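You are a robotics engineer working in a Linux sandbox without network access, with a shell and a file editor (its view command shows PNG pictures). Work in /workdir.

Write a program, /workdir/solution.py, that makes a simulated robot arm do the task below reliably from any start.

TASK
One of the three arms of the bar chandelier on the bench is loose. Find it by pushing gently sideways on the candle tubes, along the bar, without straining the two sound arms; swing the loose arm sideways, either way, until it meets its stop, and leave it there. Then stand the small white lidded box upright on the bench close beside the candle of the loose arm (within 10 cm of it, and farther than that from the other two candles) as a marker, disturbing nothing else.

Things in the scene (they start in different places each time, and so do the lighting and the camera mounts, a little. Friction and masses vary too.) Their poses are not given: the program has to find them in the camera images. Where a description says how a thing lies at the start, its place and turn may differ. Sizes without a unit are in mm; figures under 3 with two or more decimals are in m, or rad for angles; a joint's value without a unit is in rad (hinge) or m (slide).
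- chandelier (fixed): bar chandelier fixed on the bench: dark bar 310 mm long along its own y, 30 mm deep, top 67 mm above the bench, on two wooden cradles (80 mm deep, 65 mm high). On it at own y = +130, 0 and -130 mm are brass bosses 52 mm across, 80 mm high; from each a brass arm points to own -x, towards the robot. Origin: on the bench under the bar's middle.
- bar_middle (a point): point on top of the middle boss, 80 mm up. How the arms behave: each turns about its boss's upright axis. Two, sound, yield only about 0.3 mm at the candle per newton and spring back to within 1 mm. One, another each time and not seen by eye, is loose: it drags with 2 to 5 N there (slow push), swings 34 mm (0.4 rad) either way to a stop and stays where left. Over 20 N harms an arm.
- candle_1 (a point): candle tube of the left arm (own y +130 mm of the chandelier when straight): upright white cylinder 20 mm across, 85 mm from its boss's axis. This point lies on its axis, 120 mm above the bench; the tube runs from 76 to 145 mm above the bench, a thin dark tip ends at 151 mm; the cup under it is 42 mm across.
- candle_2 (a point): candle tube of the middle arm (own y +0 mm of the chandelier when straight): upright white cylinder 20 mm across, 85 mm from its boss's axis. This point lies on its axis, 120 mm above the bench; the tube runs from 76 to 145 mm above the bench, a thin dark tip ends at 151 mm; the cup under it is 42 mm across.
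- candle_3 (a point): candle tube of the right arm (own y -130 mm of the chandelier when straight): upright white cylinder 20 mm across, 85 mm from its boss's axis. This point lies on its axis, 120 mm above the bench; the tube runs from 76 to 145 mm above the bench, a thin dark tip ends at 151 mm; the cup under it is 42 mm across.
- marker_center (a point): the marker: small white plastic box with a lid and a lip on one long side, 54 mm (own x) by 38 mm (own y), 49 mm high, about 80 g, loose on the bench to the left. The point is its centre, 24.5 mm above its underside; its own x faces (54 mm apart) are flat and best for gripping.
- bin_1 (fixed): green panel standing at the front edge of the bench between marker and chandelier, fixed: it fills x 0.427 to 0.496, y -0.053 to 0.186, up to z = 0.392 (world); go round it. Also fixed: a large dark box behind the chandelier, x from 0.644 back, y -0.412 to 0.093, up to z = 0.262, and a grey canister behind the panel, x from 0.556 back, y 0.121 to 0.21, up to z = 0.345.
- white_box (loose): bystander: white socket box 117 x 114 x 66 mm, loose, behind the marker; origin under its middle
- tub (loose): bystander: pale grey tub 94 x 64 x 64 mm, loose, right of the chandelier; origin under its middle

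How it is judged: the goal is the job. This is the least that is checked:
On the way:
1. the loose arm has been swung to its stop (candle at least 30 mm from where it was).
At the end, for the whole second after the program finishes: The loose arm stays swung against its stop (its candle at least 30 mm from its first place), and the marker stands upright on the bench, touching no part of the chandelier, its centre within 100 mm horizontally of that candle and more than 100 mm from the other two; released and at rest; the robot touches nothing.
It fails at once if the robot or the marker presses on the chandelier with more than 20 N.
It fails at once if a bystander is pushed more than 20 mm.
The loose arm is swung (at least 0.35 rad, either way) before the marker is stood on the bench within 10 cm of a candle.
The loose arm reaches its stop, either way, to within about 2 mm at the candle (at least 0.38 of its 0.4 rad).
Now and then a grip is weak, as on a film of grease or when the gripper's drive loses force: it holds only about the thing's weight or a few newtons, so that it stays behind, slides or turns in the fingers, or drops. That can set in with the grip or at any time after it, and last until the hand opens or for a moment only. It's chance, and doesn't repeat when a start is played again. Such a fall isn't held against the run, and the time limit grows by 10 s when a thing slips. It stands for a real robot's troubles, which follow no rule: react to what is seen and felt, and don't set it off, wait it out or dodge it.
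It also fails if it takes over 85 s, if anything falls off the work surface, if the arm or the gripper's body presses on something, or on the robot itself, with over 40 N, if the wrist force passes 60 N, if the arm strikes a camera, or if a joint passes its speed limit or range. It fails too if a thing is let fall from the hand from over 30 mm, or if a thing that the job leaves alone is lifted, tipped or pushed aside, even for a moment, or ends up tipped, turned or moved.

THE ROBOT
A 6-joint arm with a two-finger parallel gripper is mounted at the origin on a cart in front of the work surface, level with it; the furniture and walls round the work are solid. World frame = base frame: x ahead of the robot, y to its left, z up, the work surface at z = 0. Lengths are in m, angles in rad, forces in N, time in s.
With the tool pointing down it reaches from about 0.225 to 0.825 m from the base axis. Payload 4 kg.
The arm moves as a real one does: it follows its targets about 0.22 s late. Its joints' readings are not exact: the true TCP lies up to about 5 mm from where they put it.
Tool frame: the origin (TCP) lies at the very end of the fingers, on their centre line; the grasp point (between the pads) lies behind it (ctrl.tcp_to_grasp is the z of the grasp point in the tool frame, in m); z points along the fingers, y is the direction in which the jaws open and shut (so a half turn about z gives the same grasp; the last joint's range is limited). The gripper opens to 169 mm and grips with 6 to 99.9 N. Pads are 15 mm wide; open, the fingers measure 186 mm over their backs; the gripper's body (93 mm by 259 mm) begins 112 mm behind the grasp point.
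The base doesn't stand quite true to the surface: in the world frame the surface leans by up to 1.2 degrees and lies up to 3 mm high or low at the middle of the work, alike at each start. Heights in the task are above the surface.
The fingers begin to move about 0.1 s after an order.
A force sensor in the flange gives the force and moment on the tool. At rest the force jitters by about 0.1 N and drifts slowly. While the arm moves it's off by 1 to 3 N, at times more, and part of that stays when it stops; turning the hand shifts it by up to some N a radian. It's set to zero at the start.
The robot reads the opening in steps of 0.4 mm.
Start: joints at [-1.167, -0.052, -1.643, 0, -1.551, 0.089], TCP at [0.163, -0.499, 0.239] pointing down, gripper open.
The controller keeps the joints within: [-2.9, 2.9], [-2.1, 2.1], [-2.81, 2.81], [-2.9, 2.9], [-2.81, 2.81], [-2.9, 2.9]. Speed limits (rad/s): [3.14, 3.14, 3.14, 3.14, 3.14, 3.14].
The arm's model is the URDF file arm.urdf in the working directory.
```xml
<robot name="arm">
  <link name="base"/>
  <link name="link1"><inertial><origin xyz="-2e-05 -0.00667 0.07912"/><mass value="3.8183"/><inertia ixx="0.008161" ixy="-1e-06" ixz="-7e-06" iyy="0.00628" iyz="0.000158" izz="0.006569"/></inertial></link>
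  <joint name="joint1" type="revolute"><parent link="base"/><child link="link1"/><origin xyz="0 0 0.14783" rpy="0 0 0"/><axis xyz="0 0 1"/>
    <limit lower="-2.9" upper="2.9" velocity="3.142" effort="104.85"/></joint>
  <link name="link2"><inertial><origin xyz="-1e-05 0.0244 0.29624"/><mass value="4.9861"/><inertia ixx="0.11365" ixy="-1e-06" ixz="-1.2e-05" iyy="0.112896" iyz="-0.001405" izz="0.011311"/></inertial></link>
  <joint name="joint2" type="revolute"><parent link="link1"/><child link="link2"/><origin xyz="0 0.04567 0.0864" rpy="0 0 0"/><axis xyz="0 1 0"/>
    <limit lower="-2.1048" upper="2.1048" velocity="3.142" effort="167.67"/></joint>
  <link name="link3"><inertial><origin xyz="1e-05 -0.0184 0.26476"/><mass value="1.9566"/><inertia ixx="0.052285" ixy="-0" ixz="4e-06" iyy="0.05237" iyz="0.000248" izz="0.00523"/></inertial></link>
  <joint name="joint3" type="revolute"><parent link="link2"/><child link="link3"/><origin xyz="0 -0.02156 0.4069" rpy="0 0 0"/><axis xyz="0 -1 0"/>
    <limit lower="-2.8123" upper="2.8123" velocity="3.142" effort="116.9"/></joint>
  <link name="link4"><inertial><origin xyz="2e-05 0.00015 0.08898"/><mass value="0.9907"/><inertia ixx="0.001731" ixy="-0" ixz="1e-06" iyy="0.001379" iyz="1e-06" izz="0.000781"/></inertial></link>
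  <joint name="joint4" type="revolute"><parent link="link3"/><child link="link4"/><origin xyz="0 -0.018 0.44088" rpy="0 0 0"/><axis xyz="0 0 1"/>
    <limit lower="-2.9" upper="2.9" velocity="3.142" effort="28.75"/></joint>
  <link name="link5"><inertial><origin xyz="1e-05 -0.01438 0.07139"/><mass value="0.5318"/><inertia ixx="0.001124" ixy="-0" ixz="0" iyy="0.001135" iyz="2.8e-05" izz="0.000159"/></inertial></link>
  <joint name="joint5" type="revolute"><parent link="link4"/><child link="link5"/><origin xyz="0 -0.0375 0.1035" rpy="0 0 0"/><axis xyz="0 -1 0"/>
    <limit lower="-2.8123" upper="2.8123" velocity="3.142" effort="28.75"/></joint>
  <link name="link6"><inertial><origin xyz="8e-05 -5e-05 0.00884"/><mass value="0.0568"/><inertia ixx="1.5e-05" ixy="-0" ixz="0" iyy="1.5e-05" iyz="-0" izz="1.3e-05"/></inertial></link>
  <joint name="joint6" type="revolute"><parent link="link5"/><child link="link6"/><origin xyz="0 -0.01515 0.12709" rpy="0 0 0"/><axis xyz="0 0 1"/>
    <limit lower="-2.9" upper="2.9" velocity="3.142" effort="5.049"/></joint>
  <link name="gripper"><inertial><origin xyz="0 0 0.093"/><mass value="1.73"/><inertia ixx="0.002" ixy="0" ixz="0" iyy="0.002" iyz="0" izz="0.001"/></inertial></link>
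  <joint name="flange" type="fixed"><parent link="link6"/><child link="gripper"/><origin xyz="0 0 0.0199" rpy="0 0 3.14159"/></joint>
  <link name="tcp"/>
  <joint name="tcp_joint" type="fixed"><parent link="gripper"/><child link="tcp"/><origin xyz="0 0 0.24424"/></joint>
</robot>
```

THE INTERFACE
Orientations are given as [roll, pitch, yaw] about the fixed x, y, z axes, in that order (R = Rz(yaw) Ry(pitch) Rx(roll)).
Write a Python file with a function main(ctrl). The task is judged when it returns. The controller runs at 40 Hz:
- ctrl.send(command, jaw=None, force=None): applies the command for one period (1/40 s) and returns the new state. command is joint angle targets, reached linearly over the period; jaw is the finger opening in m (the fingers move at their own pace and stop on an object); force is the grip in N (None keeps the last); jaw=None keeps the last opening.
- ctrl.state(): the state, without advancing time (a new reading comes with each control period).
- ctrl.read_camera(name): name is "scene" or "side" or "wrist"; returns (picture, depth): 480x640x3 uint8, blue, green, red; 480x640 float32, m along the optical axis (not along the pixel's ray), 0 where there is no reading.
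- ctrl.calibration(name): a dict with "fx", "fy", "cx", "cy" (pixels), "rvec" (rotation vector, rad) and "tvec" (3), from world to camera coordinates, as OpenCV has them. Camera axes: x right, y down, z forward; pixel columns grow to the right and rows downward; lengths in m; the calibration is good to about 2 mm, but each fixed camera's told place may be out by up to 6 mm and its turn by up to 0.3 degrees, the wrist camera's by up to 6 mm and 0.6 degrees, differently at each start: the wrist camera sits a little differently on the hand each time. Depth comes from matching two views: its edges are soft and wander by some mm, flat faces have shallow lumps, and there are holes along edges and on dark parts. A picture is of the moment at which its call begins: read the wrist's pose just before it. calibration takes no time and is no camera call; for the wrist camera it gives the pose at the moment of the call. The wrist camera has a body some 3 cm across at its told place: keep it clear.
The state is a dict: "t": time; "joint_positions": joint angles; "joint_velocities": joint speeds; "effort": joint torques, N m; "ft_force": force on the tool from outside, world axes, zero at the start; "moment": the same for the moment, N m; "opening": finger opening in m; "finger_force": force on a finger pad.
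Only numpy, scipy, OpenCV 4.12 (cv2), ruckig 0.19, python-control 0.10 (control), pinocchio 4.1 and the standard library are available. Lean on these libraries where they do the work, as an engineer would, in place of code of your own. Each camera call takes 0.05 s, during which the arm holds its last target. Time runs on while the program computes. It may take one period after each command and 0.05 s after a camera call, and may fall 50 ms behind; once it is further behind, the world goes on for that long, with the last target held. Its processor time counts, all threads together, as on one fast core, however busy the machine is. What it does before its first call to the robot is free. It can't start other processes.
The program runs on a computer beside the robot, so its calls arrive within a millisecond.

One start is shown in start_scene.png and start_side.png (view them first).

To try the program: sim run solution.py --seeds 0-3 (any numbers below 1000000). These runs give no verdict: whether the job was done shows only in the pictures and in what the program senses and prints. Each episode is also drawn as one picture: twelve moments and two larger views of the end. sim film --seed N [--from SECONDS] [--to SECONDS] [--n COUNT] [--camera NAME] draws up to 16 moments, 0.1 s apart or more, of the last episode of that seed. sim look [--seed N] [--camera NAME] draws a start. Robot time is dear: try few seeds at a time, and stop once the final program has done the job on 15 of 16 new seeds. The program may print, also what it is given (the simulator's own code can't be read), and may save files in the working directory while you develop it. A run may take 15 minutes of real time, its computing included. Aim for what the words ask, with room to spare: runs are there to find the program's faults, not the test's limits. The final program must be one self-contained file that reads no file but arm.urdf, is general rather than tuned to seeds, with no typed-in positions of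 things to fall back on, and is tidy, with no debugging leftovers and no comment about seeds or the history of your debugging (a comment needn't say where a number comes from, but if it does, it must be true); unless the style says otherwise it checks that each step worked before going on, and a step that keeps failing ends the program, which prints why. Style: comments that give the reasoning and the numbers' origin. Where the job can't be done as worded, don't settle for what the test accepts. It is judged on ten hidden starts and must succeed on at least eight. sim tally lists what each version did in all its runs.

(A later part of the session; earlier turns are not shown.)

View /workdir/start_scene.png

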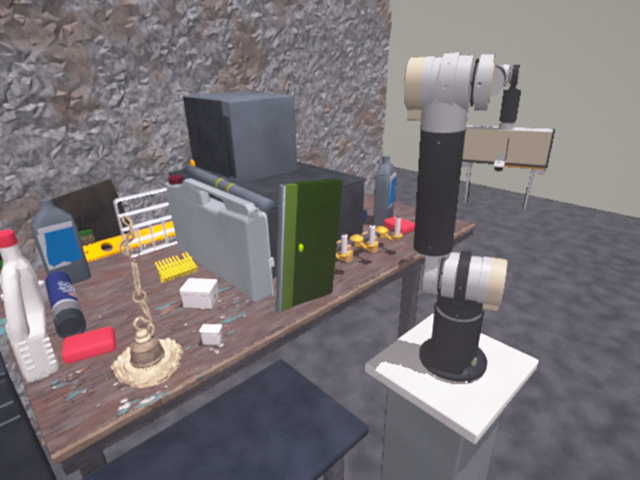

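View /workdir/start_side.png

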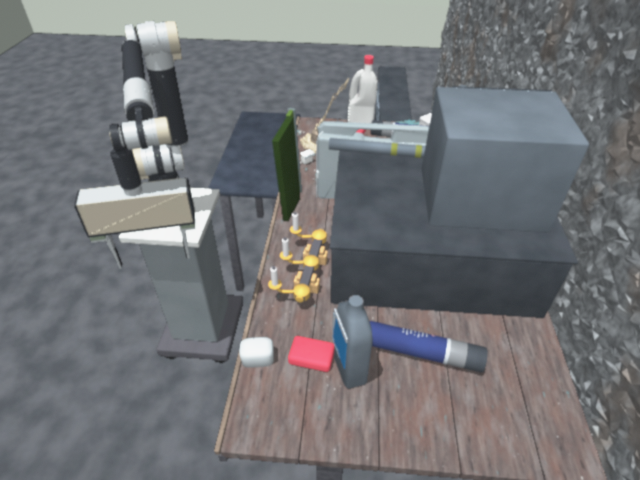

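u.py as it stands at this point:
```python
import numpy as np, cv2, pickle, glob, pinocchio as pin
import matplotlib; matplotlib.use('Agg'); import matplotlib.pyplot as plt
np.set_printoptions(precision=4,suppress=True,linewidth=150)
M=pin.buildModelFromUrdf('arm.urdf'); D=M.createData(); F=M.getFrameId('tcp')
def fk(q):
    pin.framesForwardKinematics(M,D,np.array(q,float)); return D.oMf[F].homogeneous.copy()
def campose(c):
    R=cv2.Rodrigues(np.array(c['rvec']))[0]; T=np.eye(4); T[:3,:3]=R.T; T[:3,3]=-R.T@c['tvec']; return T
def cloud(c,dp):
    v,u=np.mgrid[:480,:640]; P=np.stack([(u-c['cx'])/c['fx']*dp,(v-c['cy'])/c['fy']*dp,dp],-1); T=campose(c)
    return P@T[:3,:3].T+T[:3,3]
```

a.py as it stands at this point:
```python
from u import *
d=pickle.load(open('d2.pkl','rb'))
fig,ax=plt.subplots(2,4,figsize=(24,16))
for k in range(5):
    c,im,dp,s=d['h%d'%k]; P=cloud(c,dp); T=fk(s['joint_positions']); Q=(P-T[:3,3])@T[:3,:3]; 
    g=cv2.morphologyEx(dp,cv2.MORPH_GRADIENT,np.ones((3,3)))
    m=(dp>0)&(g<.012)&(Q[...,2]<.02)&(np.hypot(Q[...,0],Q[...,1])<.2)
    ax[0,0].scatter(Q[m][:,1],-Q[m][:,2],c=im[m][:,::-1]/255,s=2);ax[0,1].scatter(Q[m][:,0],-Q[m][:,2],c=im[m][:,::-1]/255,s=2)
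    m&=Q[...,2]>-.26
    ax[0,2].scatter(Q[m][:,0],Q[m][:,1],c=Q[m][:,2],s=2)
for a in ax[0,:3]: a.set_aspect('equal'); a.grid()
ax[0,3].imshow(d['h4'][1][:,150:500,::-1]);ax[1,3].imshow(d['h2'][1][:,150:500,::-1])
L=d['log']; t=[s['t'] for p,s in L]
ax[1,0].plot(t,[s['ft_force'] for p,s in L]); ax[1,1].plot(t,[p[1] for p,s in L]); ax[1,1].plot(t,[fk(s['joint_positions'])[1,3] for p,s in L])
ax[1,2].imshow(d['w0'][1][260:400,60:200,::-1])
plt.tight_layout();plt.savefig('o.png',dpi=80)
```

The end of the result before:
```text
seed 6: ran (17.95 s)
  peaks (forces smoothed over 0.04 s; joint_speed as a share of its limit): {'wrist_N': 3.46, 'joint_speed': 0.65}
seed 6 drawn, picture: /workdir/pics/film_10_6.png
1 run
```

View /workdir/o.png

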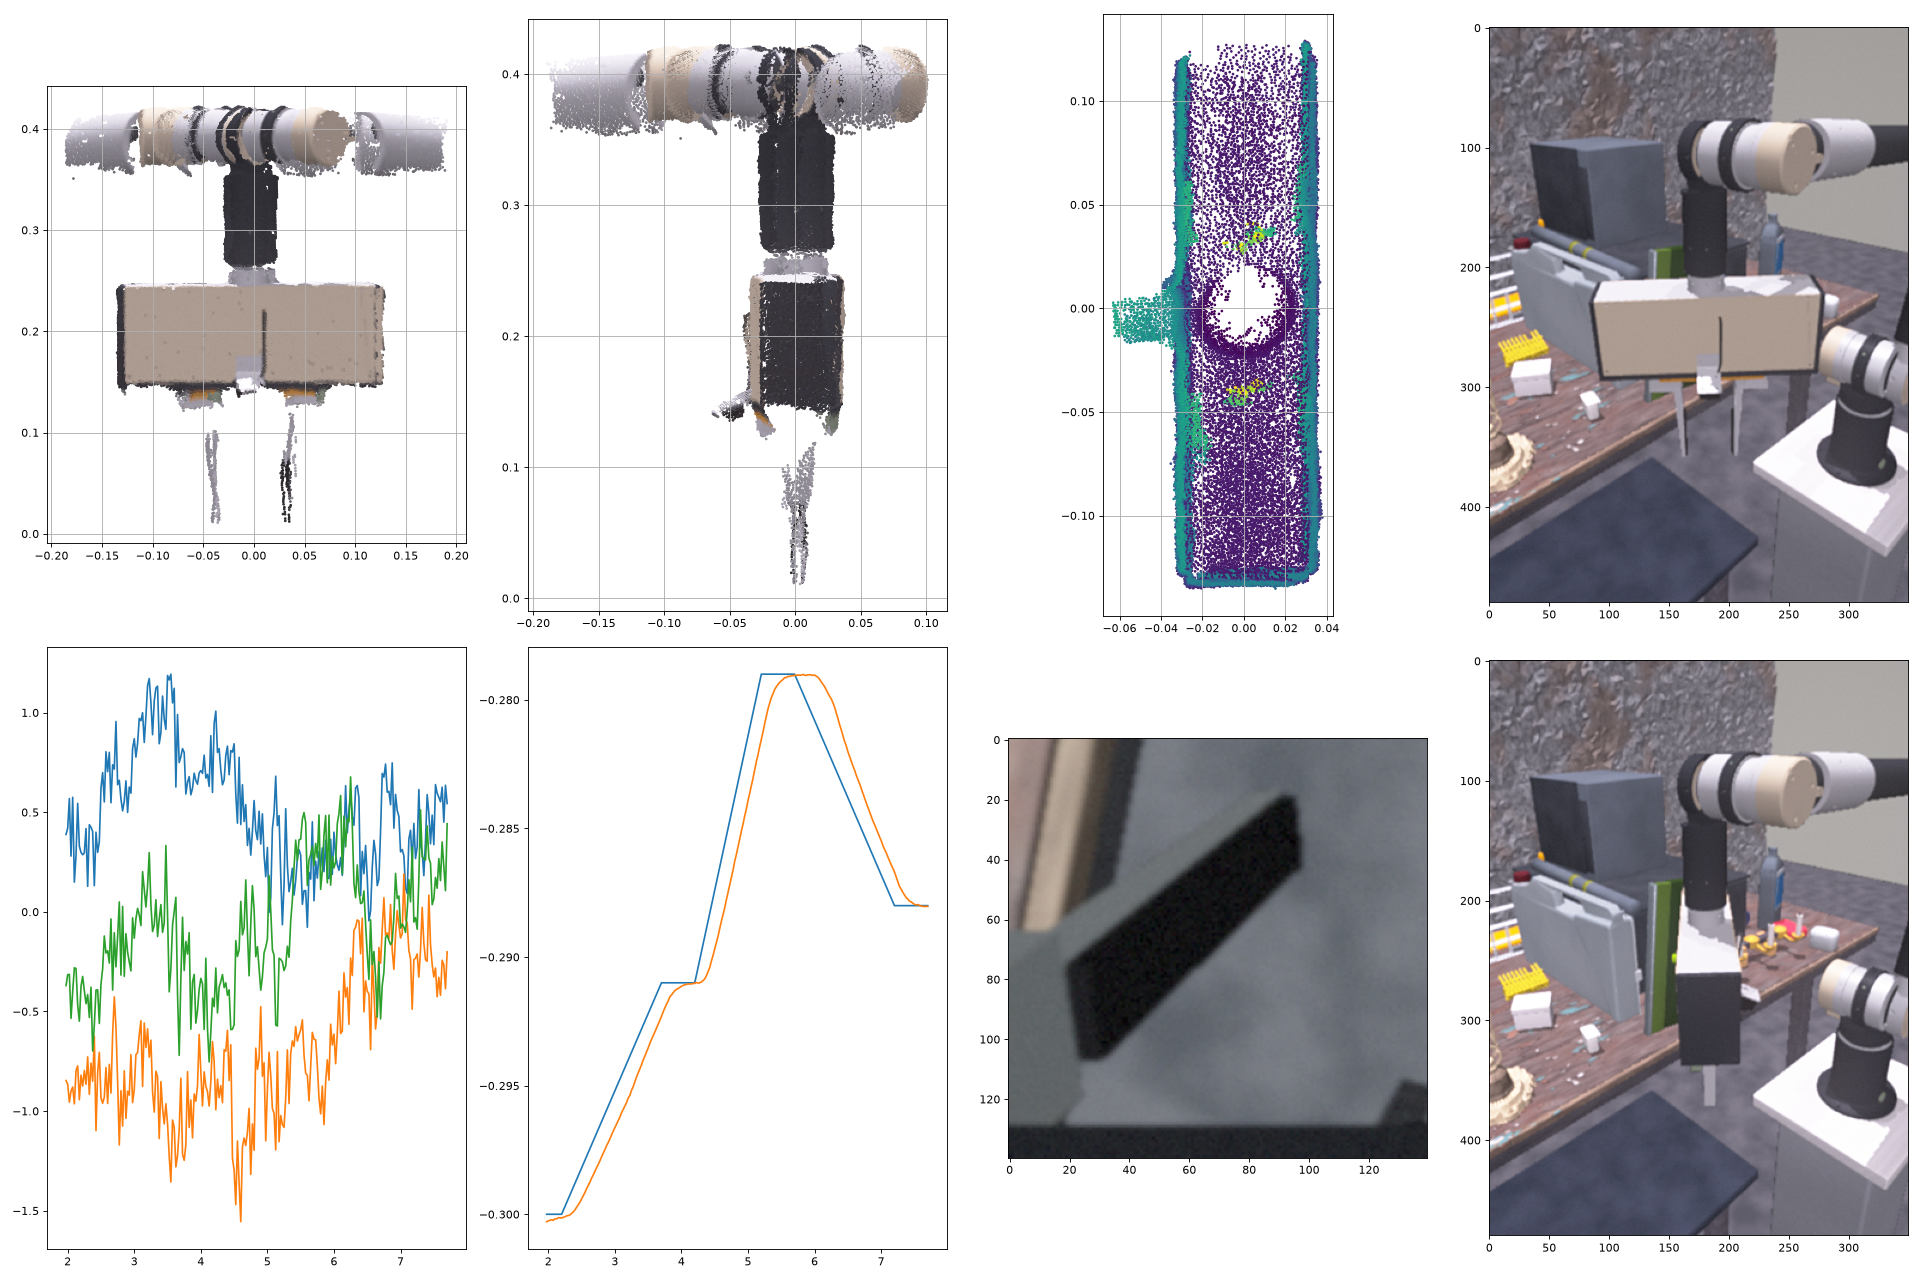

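```bash
cd /workdir; cat > a.py <<'E'
from u import *
from scipy.optimize import least_squares
fs=sorted(glob.glob('d1_*.pkl'))
def padfit(c,im,dp,s,L=.069,z0=-.001):
    T=fk(s['joint_positions']); C=np.linalg.inv(T)@campose(c)
    def proj(Q,t):
        p=(Q-C[:3,3]-t)@C[:3,:3]; return np.c_[c['fx']*p[:,0]/p[:,2]+c['cx'],c['fy']*p[:,1]/p[:,2]+c['cy']]
    quads=[np.array([[.0075,y,z0],[-.0075,y,z0],[-.0075,y,-L],[.0075,y,-L]]) for y in(-s['opening']/2,s['opening']/2)]
    dark=cv2.morphologyEx((im.max(2)<38).astype(np.uint8),cv2.MORPH_OPEN,np.ones((5,5)))
    n,lab,st,cen=cv2.connectedComponentsWithStats(dark)
    def cm(q,t):
        m=cv2.moments(proj(q,t).astype(np.float32)); return np.array([m['m10'],m['m01']])/m['m00'],m['m00']
    idx=[np.argmin(np.linalg.norm(cen-cm(q,np.zeros(3))[0],axis=1)) for q in quads]
    r=least_squares(lambda t:np.concatenate([cm(q,t/1e3)[0]-cen[i] for q,i in zip(quads,idx)]),np.ones(3),diff_step=.05)
    t=r.x/1e3
    P=cloud(c,dp); Q=(P-T[:3,3])@T[:3,:3]+t
    print(r.x,r.fun,[(st[i,4],int(cm(q,t)[1])) for q,i in zip(quads,idx)],'bodyx',np.median(Q[430:470,200:440,0]),'pad y',[np.median(Q[lab==i][:,1]) for i in idx])
    v=cv2.resize(im,None,fx=3,fy=3)
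    for q in quads: cv2.polylines(v,[(proj(q,t)*3+1).astype(int)],True,(0,0,255))
    return t,np.hstack([v[780:1170,150:550],v[780:1170,1300:1650]])
vs=[]
for f in sorted(glob.glob('d0_*.pkl')):
    d=pickle.load(open(f,'rb')); padfit(*d['wrist'],d['s'])
for f in fs:
    d=pickle.load(open(f,'rb')); t,v=padfit(*d['c1']); vs.append(v)
    for k in ['c1','c2']:
        c,im,dp,s=d[k]; T=fk(s['joint_positions']); P=cloud(c,dp)+T[:3,:3]@t
        m=(dp>0)&(abs(P[...,2])<.025)&(P[...,0]>.42); p=P[m][::20]; A=np.c_[p[:,:2],np.ones(len(p))]; w=np.ones(len(p),bool)
        for th in(.01,.005,.003,.002): pl=np.linalg.lstsq(A[w],p[w,2],rcond=None)[0]; w=abs(A@pl-p[:,2])<th
        h=P[...,2]-P[...,:2]@pl[:2]-pl[2]
        n,lab,st,cen=cv2.connectedComponentsWithStats(((dp>0)&(h>.13)&(h<.165)&(P[...,0]>.4)&(P[...,0]<.62)).astype(np.uint8))
        out=[]
        for i in range(1,n):
            if st[i,4]>150:
                m=lab==i; top=np.percentile(h[m],90); a=P[m&(h>top-.008)].mean(0)
                dk=m&(im.max(2)<125)&(h>top-.004)
                out.append(np.r_[a[:2],top,(P[dk].mean(0)-a)[:2]*1e3])
        out=np.array(sorted(out,key=lambda a:-a[1])); print('  ',k,pl,out.ravel(),np.linalg.norm(np.diff(out[:,:2],axis=0),axis=1))
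cv2.imwrite('o2.png',np.vstack([np.hstack(vs[i:i+2]) for i in(0,2,4)]))
fig,ax=plt.subplots(2,2,figsize=(20,16))
d=pickle.load(open(fs[4],'rb'))
for n,col in [('scene','r'),('side','g'),('m1','b')]:
    c,im,dp=d[n][:3]; P=cloud(c,dp); g=cv2.morphologyEx(dp,cv2.MORPH_GRADIENT,np.ones((3,3)))
    for j,th in enumerate([10,.03]):
        m=(dp>.2)&(g<th*dp)&(P[...,2]>.09)&(P[...,1]>.1)&(P[...,1]<.7)&(P[...,0]>.3)&(P[...,0]<.85)&(P[...,2]<.5); p=P[m]
        ax[j,0].scatter(-p[:,1],p[:,0],c=p[:,2],s=4,cmap='turbo',vmin=0,vmax=.4); ax[j,1].scatter(-p[:,1],p[:,2],c=col,s=3)
for a in ax.flat: a.set_aspect('equal'); a.grid()
plt.tight_layout();plt.savefig('o.png',dpi=80)
E
python3 a.py
```

View /workdir/o.png

View /workdir/o2.png

```text
[ 0.8539 -1.1792  2.2302] [ 0.0003 -0.5363 -0.0003  0.5362] [(np.int32(2167), 2204), (np.int32(1422), 1714)] bodyx 0.02820922092129939 pad y [np.float64(-0.08408699289187394), np.float64(0.08465028996978469)]
[  28.8033   78.3105 -132.38  ] [  0.0264 -42.3197  -0.0263  42.3132] [(np.int32(2257), 819), (np.int32(304943), 26)] bodyx 0.05777487278098653 pad y [np.float64(-0.011122729060439332), np.float64(0.09011153561389856)]
[ 0.2355 -1.845   6.2878] [ 0.0007 -1.4863 -0.0007  1.4852] [(np.int32(2229), 2334), (np.int32(1687), 1844)] bodyx 0.028761253252149073 pad y [np.float64(-0.08452463277967094), np.float64(0.08459014510898004)]
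[  29.2231   78.3824 -133.9937] [  0.0264 -42.1181  -0.0265  42.1115] [(np.int32(2185), 807), (np.int32(305015), 26)] bodyx 0.0582492532351992 pad y [np.float64(-0.010977226741449644), np.float64(0.09018350726095134)]
   c1 [0. 0. 0.] [ 0.5026 -0.3937  0.1376  3.6449 16.2541] []
   c2 [0. 0. 0.] [  0.5981  -0.2741   0.1618   1.1305  -0.576    0.4899  -0.3426   0.1605  16.0048   2.5088   0.4567  -0.4424   0.1546   4.8554 -11.7281   0.5409
  -0.4859   0.16        nan      nan   0.4609  -0.5143   0.1617  14.5749 -16.3268   0.4262  -0.6656   0.1619      nan      nan   0.5558  -0.6723
   0.1619      nan      nan   0.4538  -0.7373   0.1582      nan      nan] [0.128  0.1052 0.0947 0.0848 0.1552 0.1299 0.121 ]
[ 0.3521 -1.8436  6.6533] [ 0.0013 -1.4762 -0.0012  1.4762] [(np.int32(2335), 2346), (np.int32(1713), 1853)] bodyx 0.02887419192756801 pad y [np.float64(-0.08456122443370133), np.float64(0.08466126332671195)]
   c1 [ 0.0034  0.0116 -0.0015] [ 0.5042 -0.2384  0.1504  0.6622  0.9607  0.4832 -0.3634  0.1505  0.9341 -1.4901  0.4627 -0.4892  0.1503  0.4692 -1.9643] [0.1268 0.1274]
   c2 [ 0.0034  0.0067 -0.0029] [ 0.5039 -0.2391  0.1501  1.7909  0.8547  0.4838 -0.3649  0.1507  0.8008 -0.6548  0.463  -0.4905  0.1504  0.6261 -1.5589] [0.1274 0.1273]
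[ 1.3378 -1.725   4.2496] [-0.0007  1.0979  0.0007 -1.0974] [(np.int32(2297), 2255), (np.int32(1594), 1777)] bodyx 0.028683568682467776 pad y [np.float64(-0.08509406472093982), np.float64(0.0842189418406346)]
   c1 [ 0.006   0.0016 -0.0058] [ 0.5006 -0.2273  0.1502 -0.4169 -2.2701  0.4884 -0.3544  0.1503 -1.6799 -3.0609  0.4783 -0.4814  0.15    0.6966 -1.3265] [0.1277 0.1274]
   c2 [ 0.0057  0.0001 -0.0059] [ 0.5005 -0.2278  0.1503  0.1132 -1.9207  0.4887 -0.3547  0.1504 -1.1548 -2.2329  0.4782 -0.4819  0.1505 -0.9309  0.1286] [0.1275 0.1276]
[-3.0727 -0.5691  7.7277] [ 0.0001 -0.1547 -0.0001  0.1546] [(np.int32(2335), 2449), (np.int32(1588), 1876)] bodyx 0.02893223332795599 pad y [np.float64(-0.08501750657984958), np.float64(0.08446321717642168)]
   c1 [ 0.0038  0.009  -0.004 ] [ 0.4894 -0.2308  0.1511 -1.6358 -2.1403  0.4873 -0.3579  0.1509     nan     nan  0.4861 -0.4853  0.1506 -0.3696  1.0169] [0.1272 0.1273]
   c2 [ 0.0029  0.0052 -0.0043] [ 0.4888 -0.232   0.1506  0.0836 -0.445   0.4875 -0.3588  0.1509 -2.075  -0.8917  0.4867 -0.487   0.1504 -0.1787  0.7699] [0.1269 0.1281]
[-7.3597 -1.966   2.3274] [-0.0006  0.8041  0.0006 -0.8039] [(np.int32(2256), 2257), (np.int32(1699), 1788)] bodyx 0.028593801859169855 pad y [np.float64(-0.08472339962526038), np.float64(0.08438368397624216)]
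   c1 [ 0.0064  0.0055 -0.0039] [ 0.4642 -0.1336  0.1501  0.5771  1.4804  0.4841 -0.2585  0.1501 -0.2564 -2.0831  0.5065 -0.3847  0.1502 -2.7787  0.9838] [0.1265 0.1282]
   c2 [ 0.0058  0.004  -0.0039] [ 0.4646 -0.1339  0.1498  0.9764  1.2709  0.4849 -0.26    0.15    1.1254  0.6016  0.5057 -0.3855  0.1498  0.886   0.2647] [0.1278 0.1272]
[-3.4575 -3.494   6.3919] [-0.004   5.7003  0.0041 -5.6987] [(np.int32(2188), 2328), (np.int32(687), 1914)] bodyx 0.029742945355901017 pad y [np.float64(-0.0877480779116685), np.float64(0.081239691108563)]
   c1 [ 0.0027  0.0049 -0.0091] [ 0.4758 -0.2277  0.1503 -0.9694 -1.5797  0.4471 -0.3511  0.1503     nan     nan  0.4201 -0.4758  0.1506 -0.1638 -0.5846] [0.1267 0.1276]
   c2 [ 0.0023  0.0001 -0.0092] [ 0.4777 -0.2293  0.15    0.2327  0.8851  0.4479 -0.3564  0.154  -1.1398  0.1808  0.4208 -0.4767  0.1503  0.2145 -0.5863] [0.1305 0.1233]
/workdir/a.py:37: RuntimeWarning: Mean of empty slice.
  out.append(np.r_[a[:2],top,(P[dk].mean(0)-a)[:2]*1e3])
numpy/_core/_methods.py:136: RuntimeWarning: invalid value encountered in divide
  ret = um.true_divide(
```

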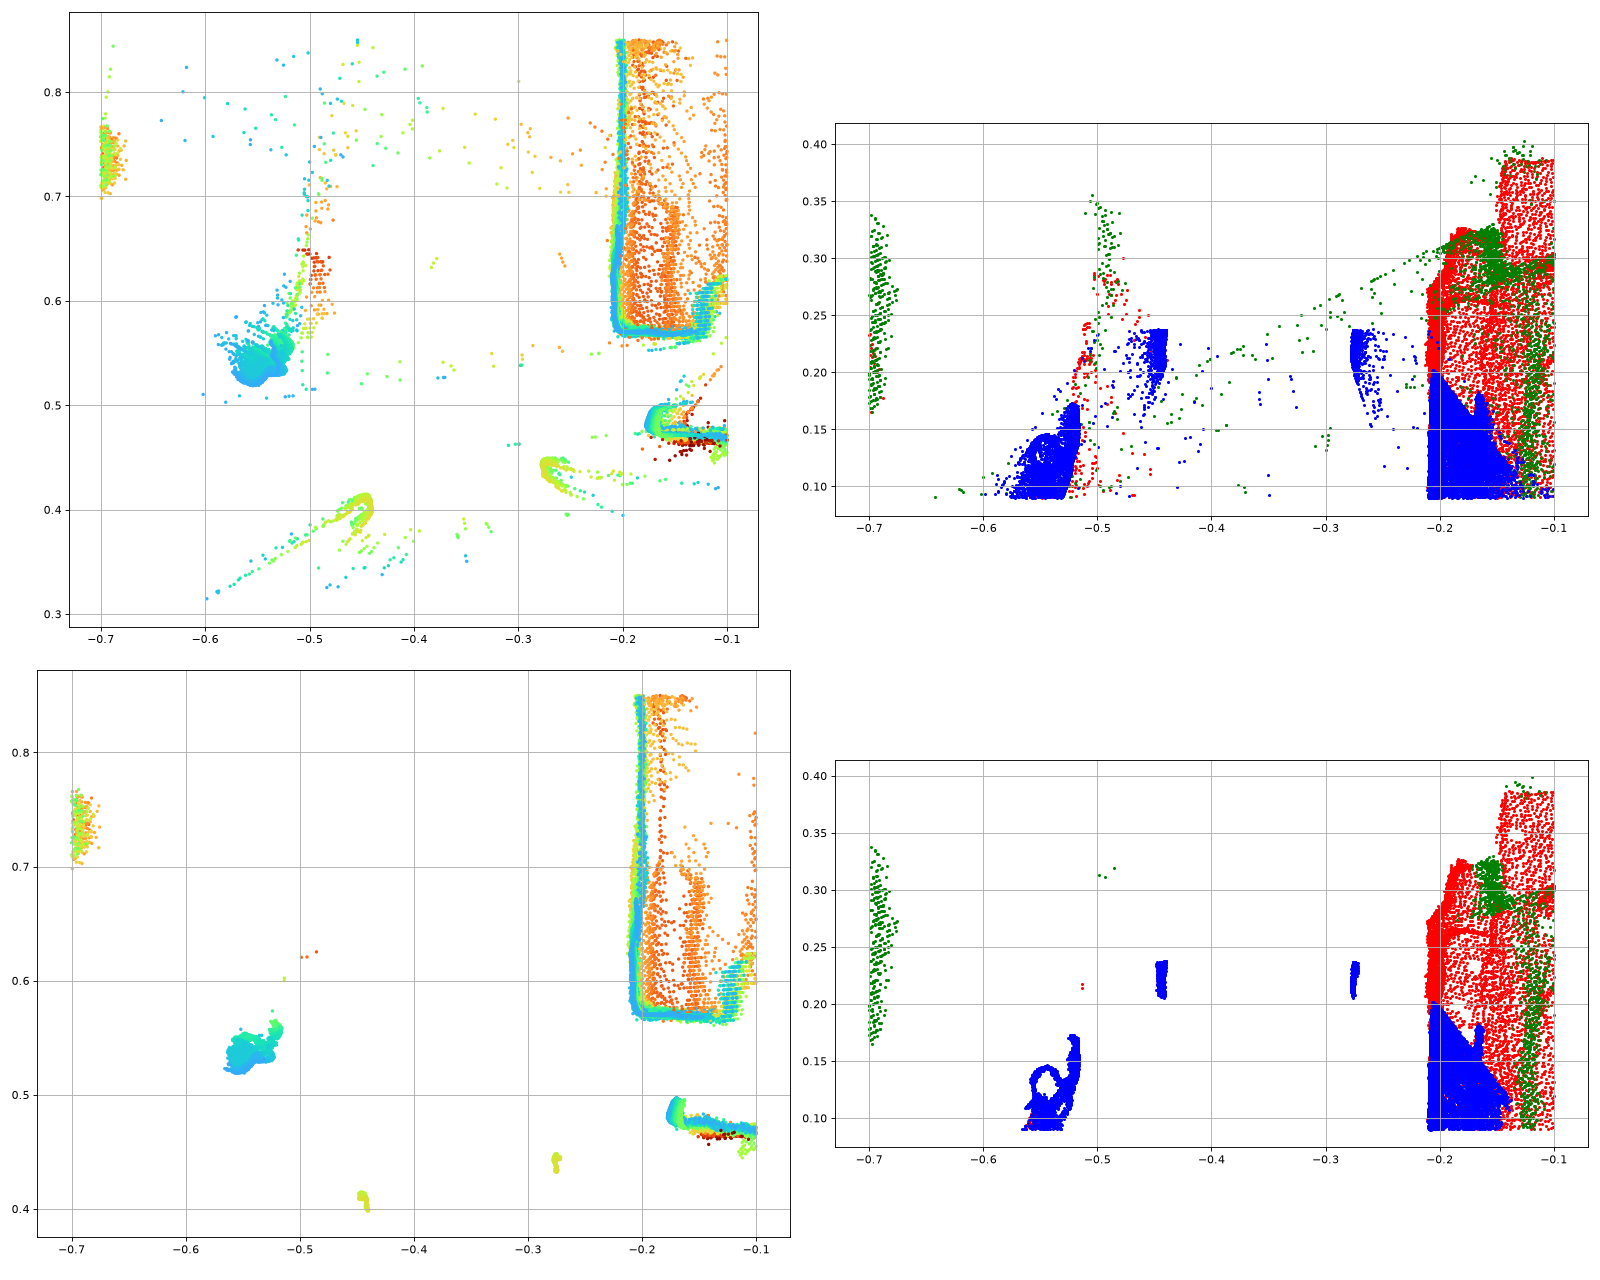

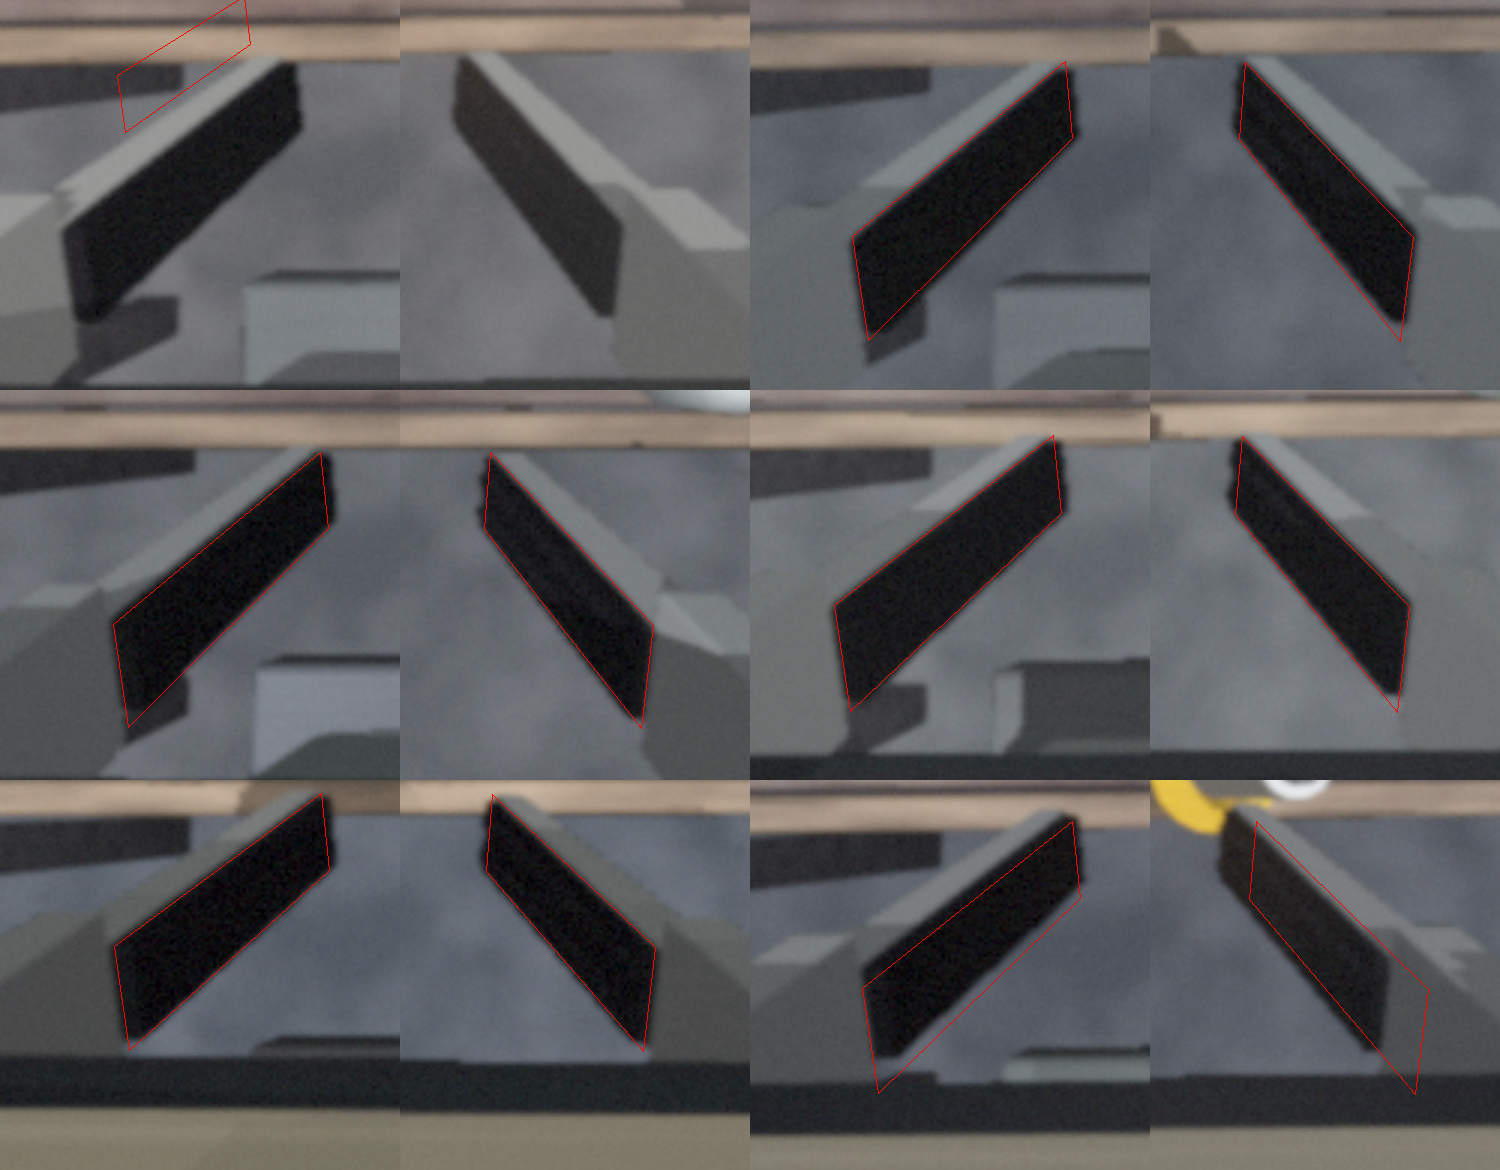

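```bash
cd /workdir; cat > a.py <<'E'
from u import *
fs=sorted(glob.glob('d1_*.pkl'))
def feat(c,im,dp,s):
    T=fk(s['joint_positions']); Q=(cloud(c,dp)-T[:3,3])@T[:3,:3]
    g=cv2.morphologyEx(dp,cv2.MORPH_GRADIENT,np.ones((3,3))); ok=(dp>0)&(g<.02*dp+.003)
    q=Q[ok]; b=q[(q[:,2]<-.152)&(abs(q[:,0]-.03)<.012)]; pl=np.linalg.lstsq(np.c_[b[:,1],b[:,2]+.16,np.ones(len(b))],b[:,0],rcond=None)[0]
    bx=np.median(b[:,0])
    C=np.linalg.inv(T)@campose(c)
    # silhouette row
    near=(dp>0)&(dp<.13); rows=np.argmax(near[:,260:380].mean(1)>.5)
    gr=im[:,260:380].astype(float).mean((1,2)); r2=360+np.argmax(np.diff(gr[360:430]))+.5
    def zz(r):
        ray=C[:3,:3]@np.array([0,(r-c['cy'])/c['fy'],1]); return (C[:3,3]+ray*(bx-C[0,3])/ray[0])[2]
    f=q[(q[:,2]>-.06)&(q[:,2]<-.015)&(abs(q[:,0]-bx+.029)<.005)]
    ys=[np.median(f[abs(f[:,1]-y)<.012,1]) for y in(-.0845,.0845)]
    f=q[(q[:,2]>-.055)&(q[:,2]<-.015)&(abs(q[:,1])<.11)]
    e=q[(abs(q[:,0]-bx)<.002)&(abs(q[:,1])<.03)]
    print(np.r_[bx*1e3,pl[:2],zz(rows)*1e3,zz(r2)*1e3,np.percentile(e[:,2],99.5)*1e3,np.mean(ys)*1e3,np.diff(ys)*1e3,np.percentile(f[:,0],97)*1e3-bx*1e3])
for f in fs:
    d=pickle.load(open(f,'rb')); feat(*d['c1']); feat(*d['m1'])
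feat(*pickle.load(open('d2.pkl','rb'))['w0'])
for f in fs:
    d=pickle.load(open(f,'rb'))
    c,im,dp,s=d['c1']; P=cloud(c,dp)
    m=(dp>0)&(abs(P[...,2])<.025)&(P[...,0]>.42); p=P[m][::20]; A=np.c_[p[:,:2],np.ones(len(p))]; w=np.ones(len(p),bool)
    for th in(.01,.005,.003,.002): pl=np.linalg.lstsq(A[w],p[w,2],rcond=None)[0]; w=abs(A@pl-p[:,2])<th
    h=P[...,2]-P[...,:2]@pl[:2]-pl[2]
    n,lab,st,cen=cv2.connectedComponentsWithStats(((dp>.26)&(h>.13)&(h<.165)&(P[...,0]>.4)&(P[...,0]<.62)).astype(np.uint8))
    for th in(.008,.004,.002,'ring'):
        out=[]
        for i in range(1,n):
            if st[i,4]>150:
                m=lab==i; top=np.percentile(h[m],90)
                if th=='ring':
                    a=P[m&(h>top-.004)].mean(0); C=campose(c)[:3,3]
                    v,u=np.mgrid[:480,:640]; ray=cloud(c,np.ones((480,640)))-C; X=C+ray*((a[2]-C[2])/ray[...,2])[...,None]
                    near=np.linalg.norm(X-a,axis=2)<.009; g=im.mean(2); t=cv2.threshold(g[near].astype(np.uint8),0,1,cv2.THRESH_OTSU)[0]
                    k,l2=cv2.connectedComponents((near&(g<t)).astype(np.uint8)); j=np.bincount(l2[l2>0]).argmax(); out.append(X[l2==j].mean(0))
                else: out.append(P[m&(h>top-th)].mean(0))
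        out=np.array(sorted(out,key=lambda a:-a[1])); print(th,out[:,:2].ravel(),np.linalg.norm(np.diff(out[:,:2],axis=0),axis=1))
fig,ax=plt.subplots(2,3,figsize=(20,13))
d=pickle.load(open(fs[2],'rb'));c,im,dp,s=d['m1']; P=cloud(c,dp)
ax[0,0].imshow(im[100:200,380:480,::-1]); ax[0,1].imshow(P[100:200,380:480,2],cmap='turbo',vmin=.03,vmax=.06)
c,im,dp,s=d['c1']; P=cloud(c,dp); ax[1,0].imshow(im[60:210,130:300,::-1]); ax[1,1].imshow(P[60:210,130:300,2],cmap='turbo',vmin=0,vmax=.16)
g=cv2.morphologyEx(dp,cv2.MORPH_GRADIENT,np.ones((3,3))); p=P[(dp>.26)&(g<.012)&(P[...,2]>.01)&(P[...,0]<.63)&(P[...,1]>-.53)&(P[...,1]<-.1)]
ax[0,2].scatter(-p[:,1],p[:,0],c=p[:,2],s=2,cmap='turbo');ax[1,2].scatter(-p[:,1],p[:,2],c=p[:,0],s=2,cmap='turbo')
for a in ax[:,2]: a.set_aspect('equal'); a.grid()
plt.tight_layout();plt.savefig('o.png',dpi=90)
E
python3 a.py
```

View /workdir/o.png

```text
[  29.0221    0.0041   -0.0108 -141.9292 -148.7954 -142.1479   -4.122   170.5793  -22.452 ]
[  28.9789    0.0041   -0.0092 -141.8818 -148.7508  203.4662   -4.0229  170.6921  -22.4049]
[  28.5238    0.0042   -0.0141 -143.4138 -150.3478  166.5907    1.8076  169.0862  -22.0833]
[  28.52      0.0042   -0.0121 -143.4099 -150.344   199.6785    1.6746  168.7216  -22.2484]
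[  27.3454   -0.0039   -0.011  -140.9103 -147.7781  168.4182    1.3089  169.2447  -21.7842]
[  27.3378   -0.0036   -0.0089 -141.2907 -147.7792  200.9139    1.4237  168.7479  -21.7958]
[  31.9864    0.0007   -0.0114 -144.2591 -150.7303 -143.9492    0.1594  169.371   -22.4027]
[  32.0072    0.0011   -0.0097 -144.2889 -150.7588  198.9102    0.2334  169.4006  -22.3054]
[  35.9924   -0.0041   -0.0014 -139.6107 -146.3849 -139.9059    1.7785  169.0425  -21.8206]
[  36.0123   -0.0039   -0.0017 -140.0438 -146.3795  201.2297    1.911   169.0263  -21.6764]
[  33.1902    0.0059   -0.0061 -137.6985 -144.0715 -137.3741    0.3111  169.2183  -22.4333]
[  33.2214    0.006    -0.006  -137.3019 -144.1148  154.5021    0.2642  169.4052  -22.3617]
[  31.5765    0.0037   -0.0111 -146.1805 -152.9774 -146.665     1.9469  168.9895  -22.0522]
0.008 [ 0.4967 -0.2196  0.4724 -0.3461  0.45   -0.4723] [0.1288 0.1282]
0.004 [ 0.4974 -0.2184  0.4736 -0.3461  0.4504 -0.4735] [0.1299 0.1295]
0.002 [ 0.4974 -0.2181  0.4737 -0.3461  0.4506 -0.4738] [0.1302 0.1299]
ring [ 0.4982 -0.2177  0.4738 -0.3458  0.45   -0.4739] [0.1304 0.1302]
0.008 [ 0.5019 -0.2402  0.4809 -0.3653  0.4604 -0.491 ] [0.1268 0.1274]
0.004 [ 0.5026 -0.239   0.4817 -0.3652  0.4606 -0.4925] [0.1279 0.129 ]
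0.002 [ 0.5029 -0.2389  0.4819 -0.3654  0.4607 -0.4929] [0.1282 0.1292]
ring [ 0.5029 -0.2387  0.482  -0.3662  0.4612 -0.4936] [0.1292 0.1291]
0.008 [ 0.4981 -0.229   0.4859 -0.3561  0.4758 -0.4831] [0.1277 0.1274]
0.004 [ 0.499  -0.2278  0.487  -0.3559  0.4766 -0.4841] [0.1287 0.1286]
0.002 [ 0.4992 -0.2274  0.4873 -0.3559  0.4766 -0.4844] [0.129 0.129]
ring [ 0.4993 -0.2277  0.4874 -0.3572  0.4766 -0.4853] [0.13   0.1286]
0.008 [ 0.49   -0.2313  0.4879 -0.3585  0.4868 -0.4858] [0.1272 0.1273]
0.004 [ 0.4908 -0.2306  0.4895 -0.3586  0.4875 -0.487 ] [0.128  0.1284]
0.002 [ 0.491  -0.2302  0.49   -0.3585  0.4877 -0.4871] [0.1283 0.1286]
ring [ 0.4906 -0.2295  0.4892 -0.3591  0.4879 -0.4884] [0.1296 0.1293]
0.008 [ 0.4706 -0.1356  0.4904 -0.2605  0.5128 -0.3867] [0.1265 0.1282]
0.004 [ 0.4711 -0.1343  0.4913 -0.2594  0.5137 -0.3873] [0.1268 0.1298]
0.002 [ 0.4713 -0.1339  0.4916 -0.2592  0.5136 -0.3877] [0.1269 0.1304]
ring [ 0.4715 -0.1326  0.4925 -0.2602  0.5137 -0.3873] [0.1293 0.1289]
0.008 [ 0.4772 -0.2312  0.4485 -0.3546  0.4215 -0.4793] [0.1267 0.1276]
0.004 [ 0.478  -0.23    0.4492 -0.3548  0.4214 -0.4806] [0.1281 0.1288]
0.002 [ 0.478  -0.2297  0.4495 -0.3549  0.4216 -0.4807] [0.1284 0.1289]
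ring [ 0.4782 -0.2295  0.4497 -0.3554  0.4214 -0.4812] [0.129 0.129]
```

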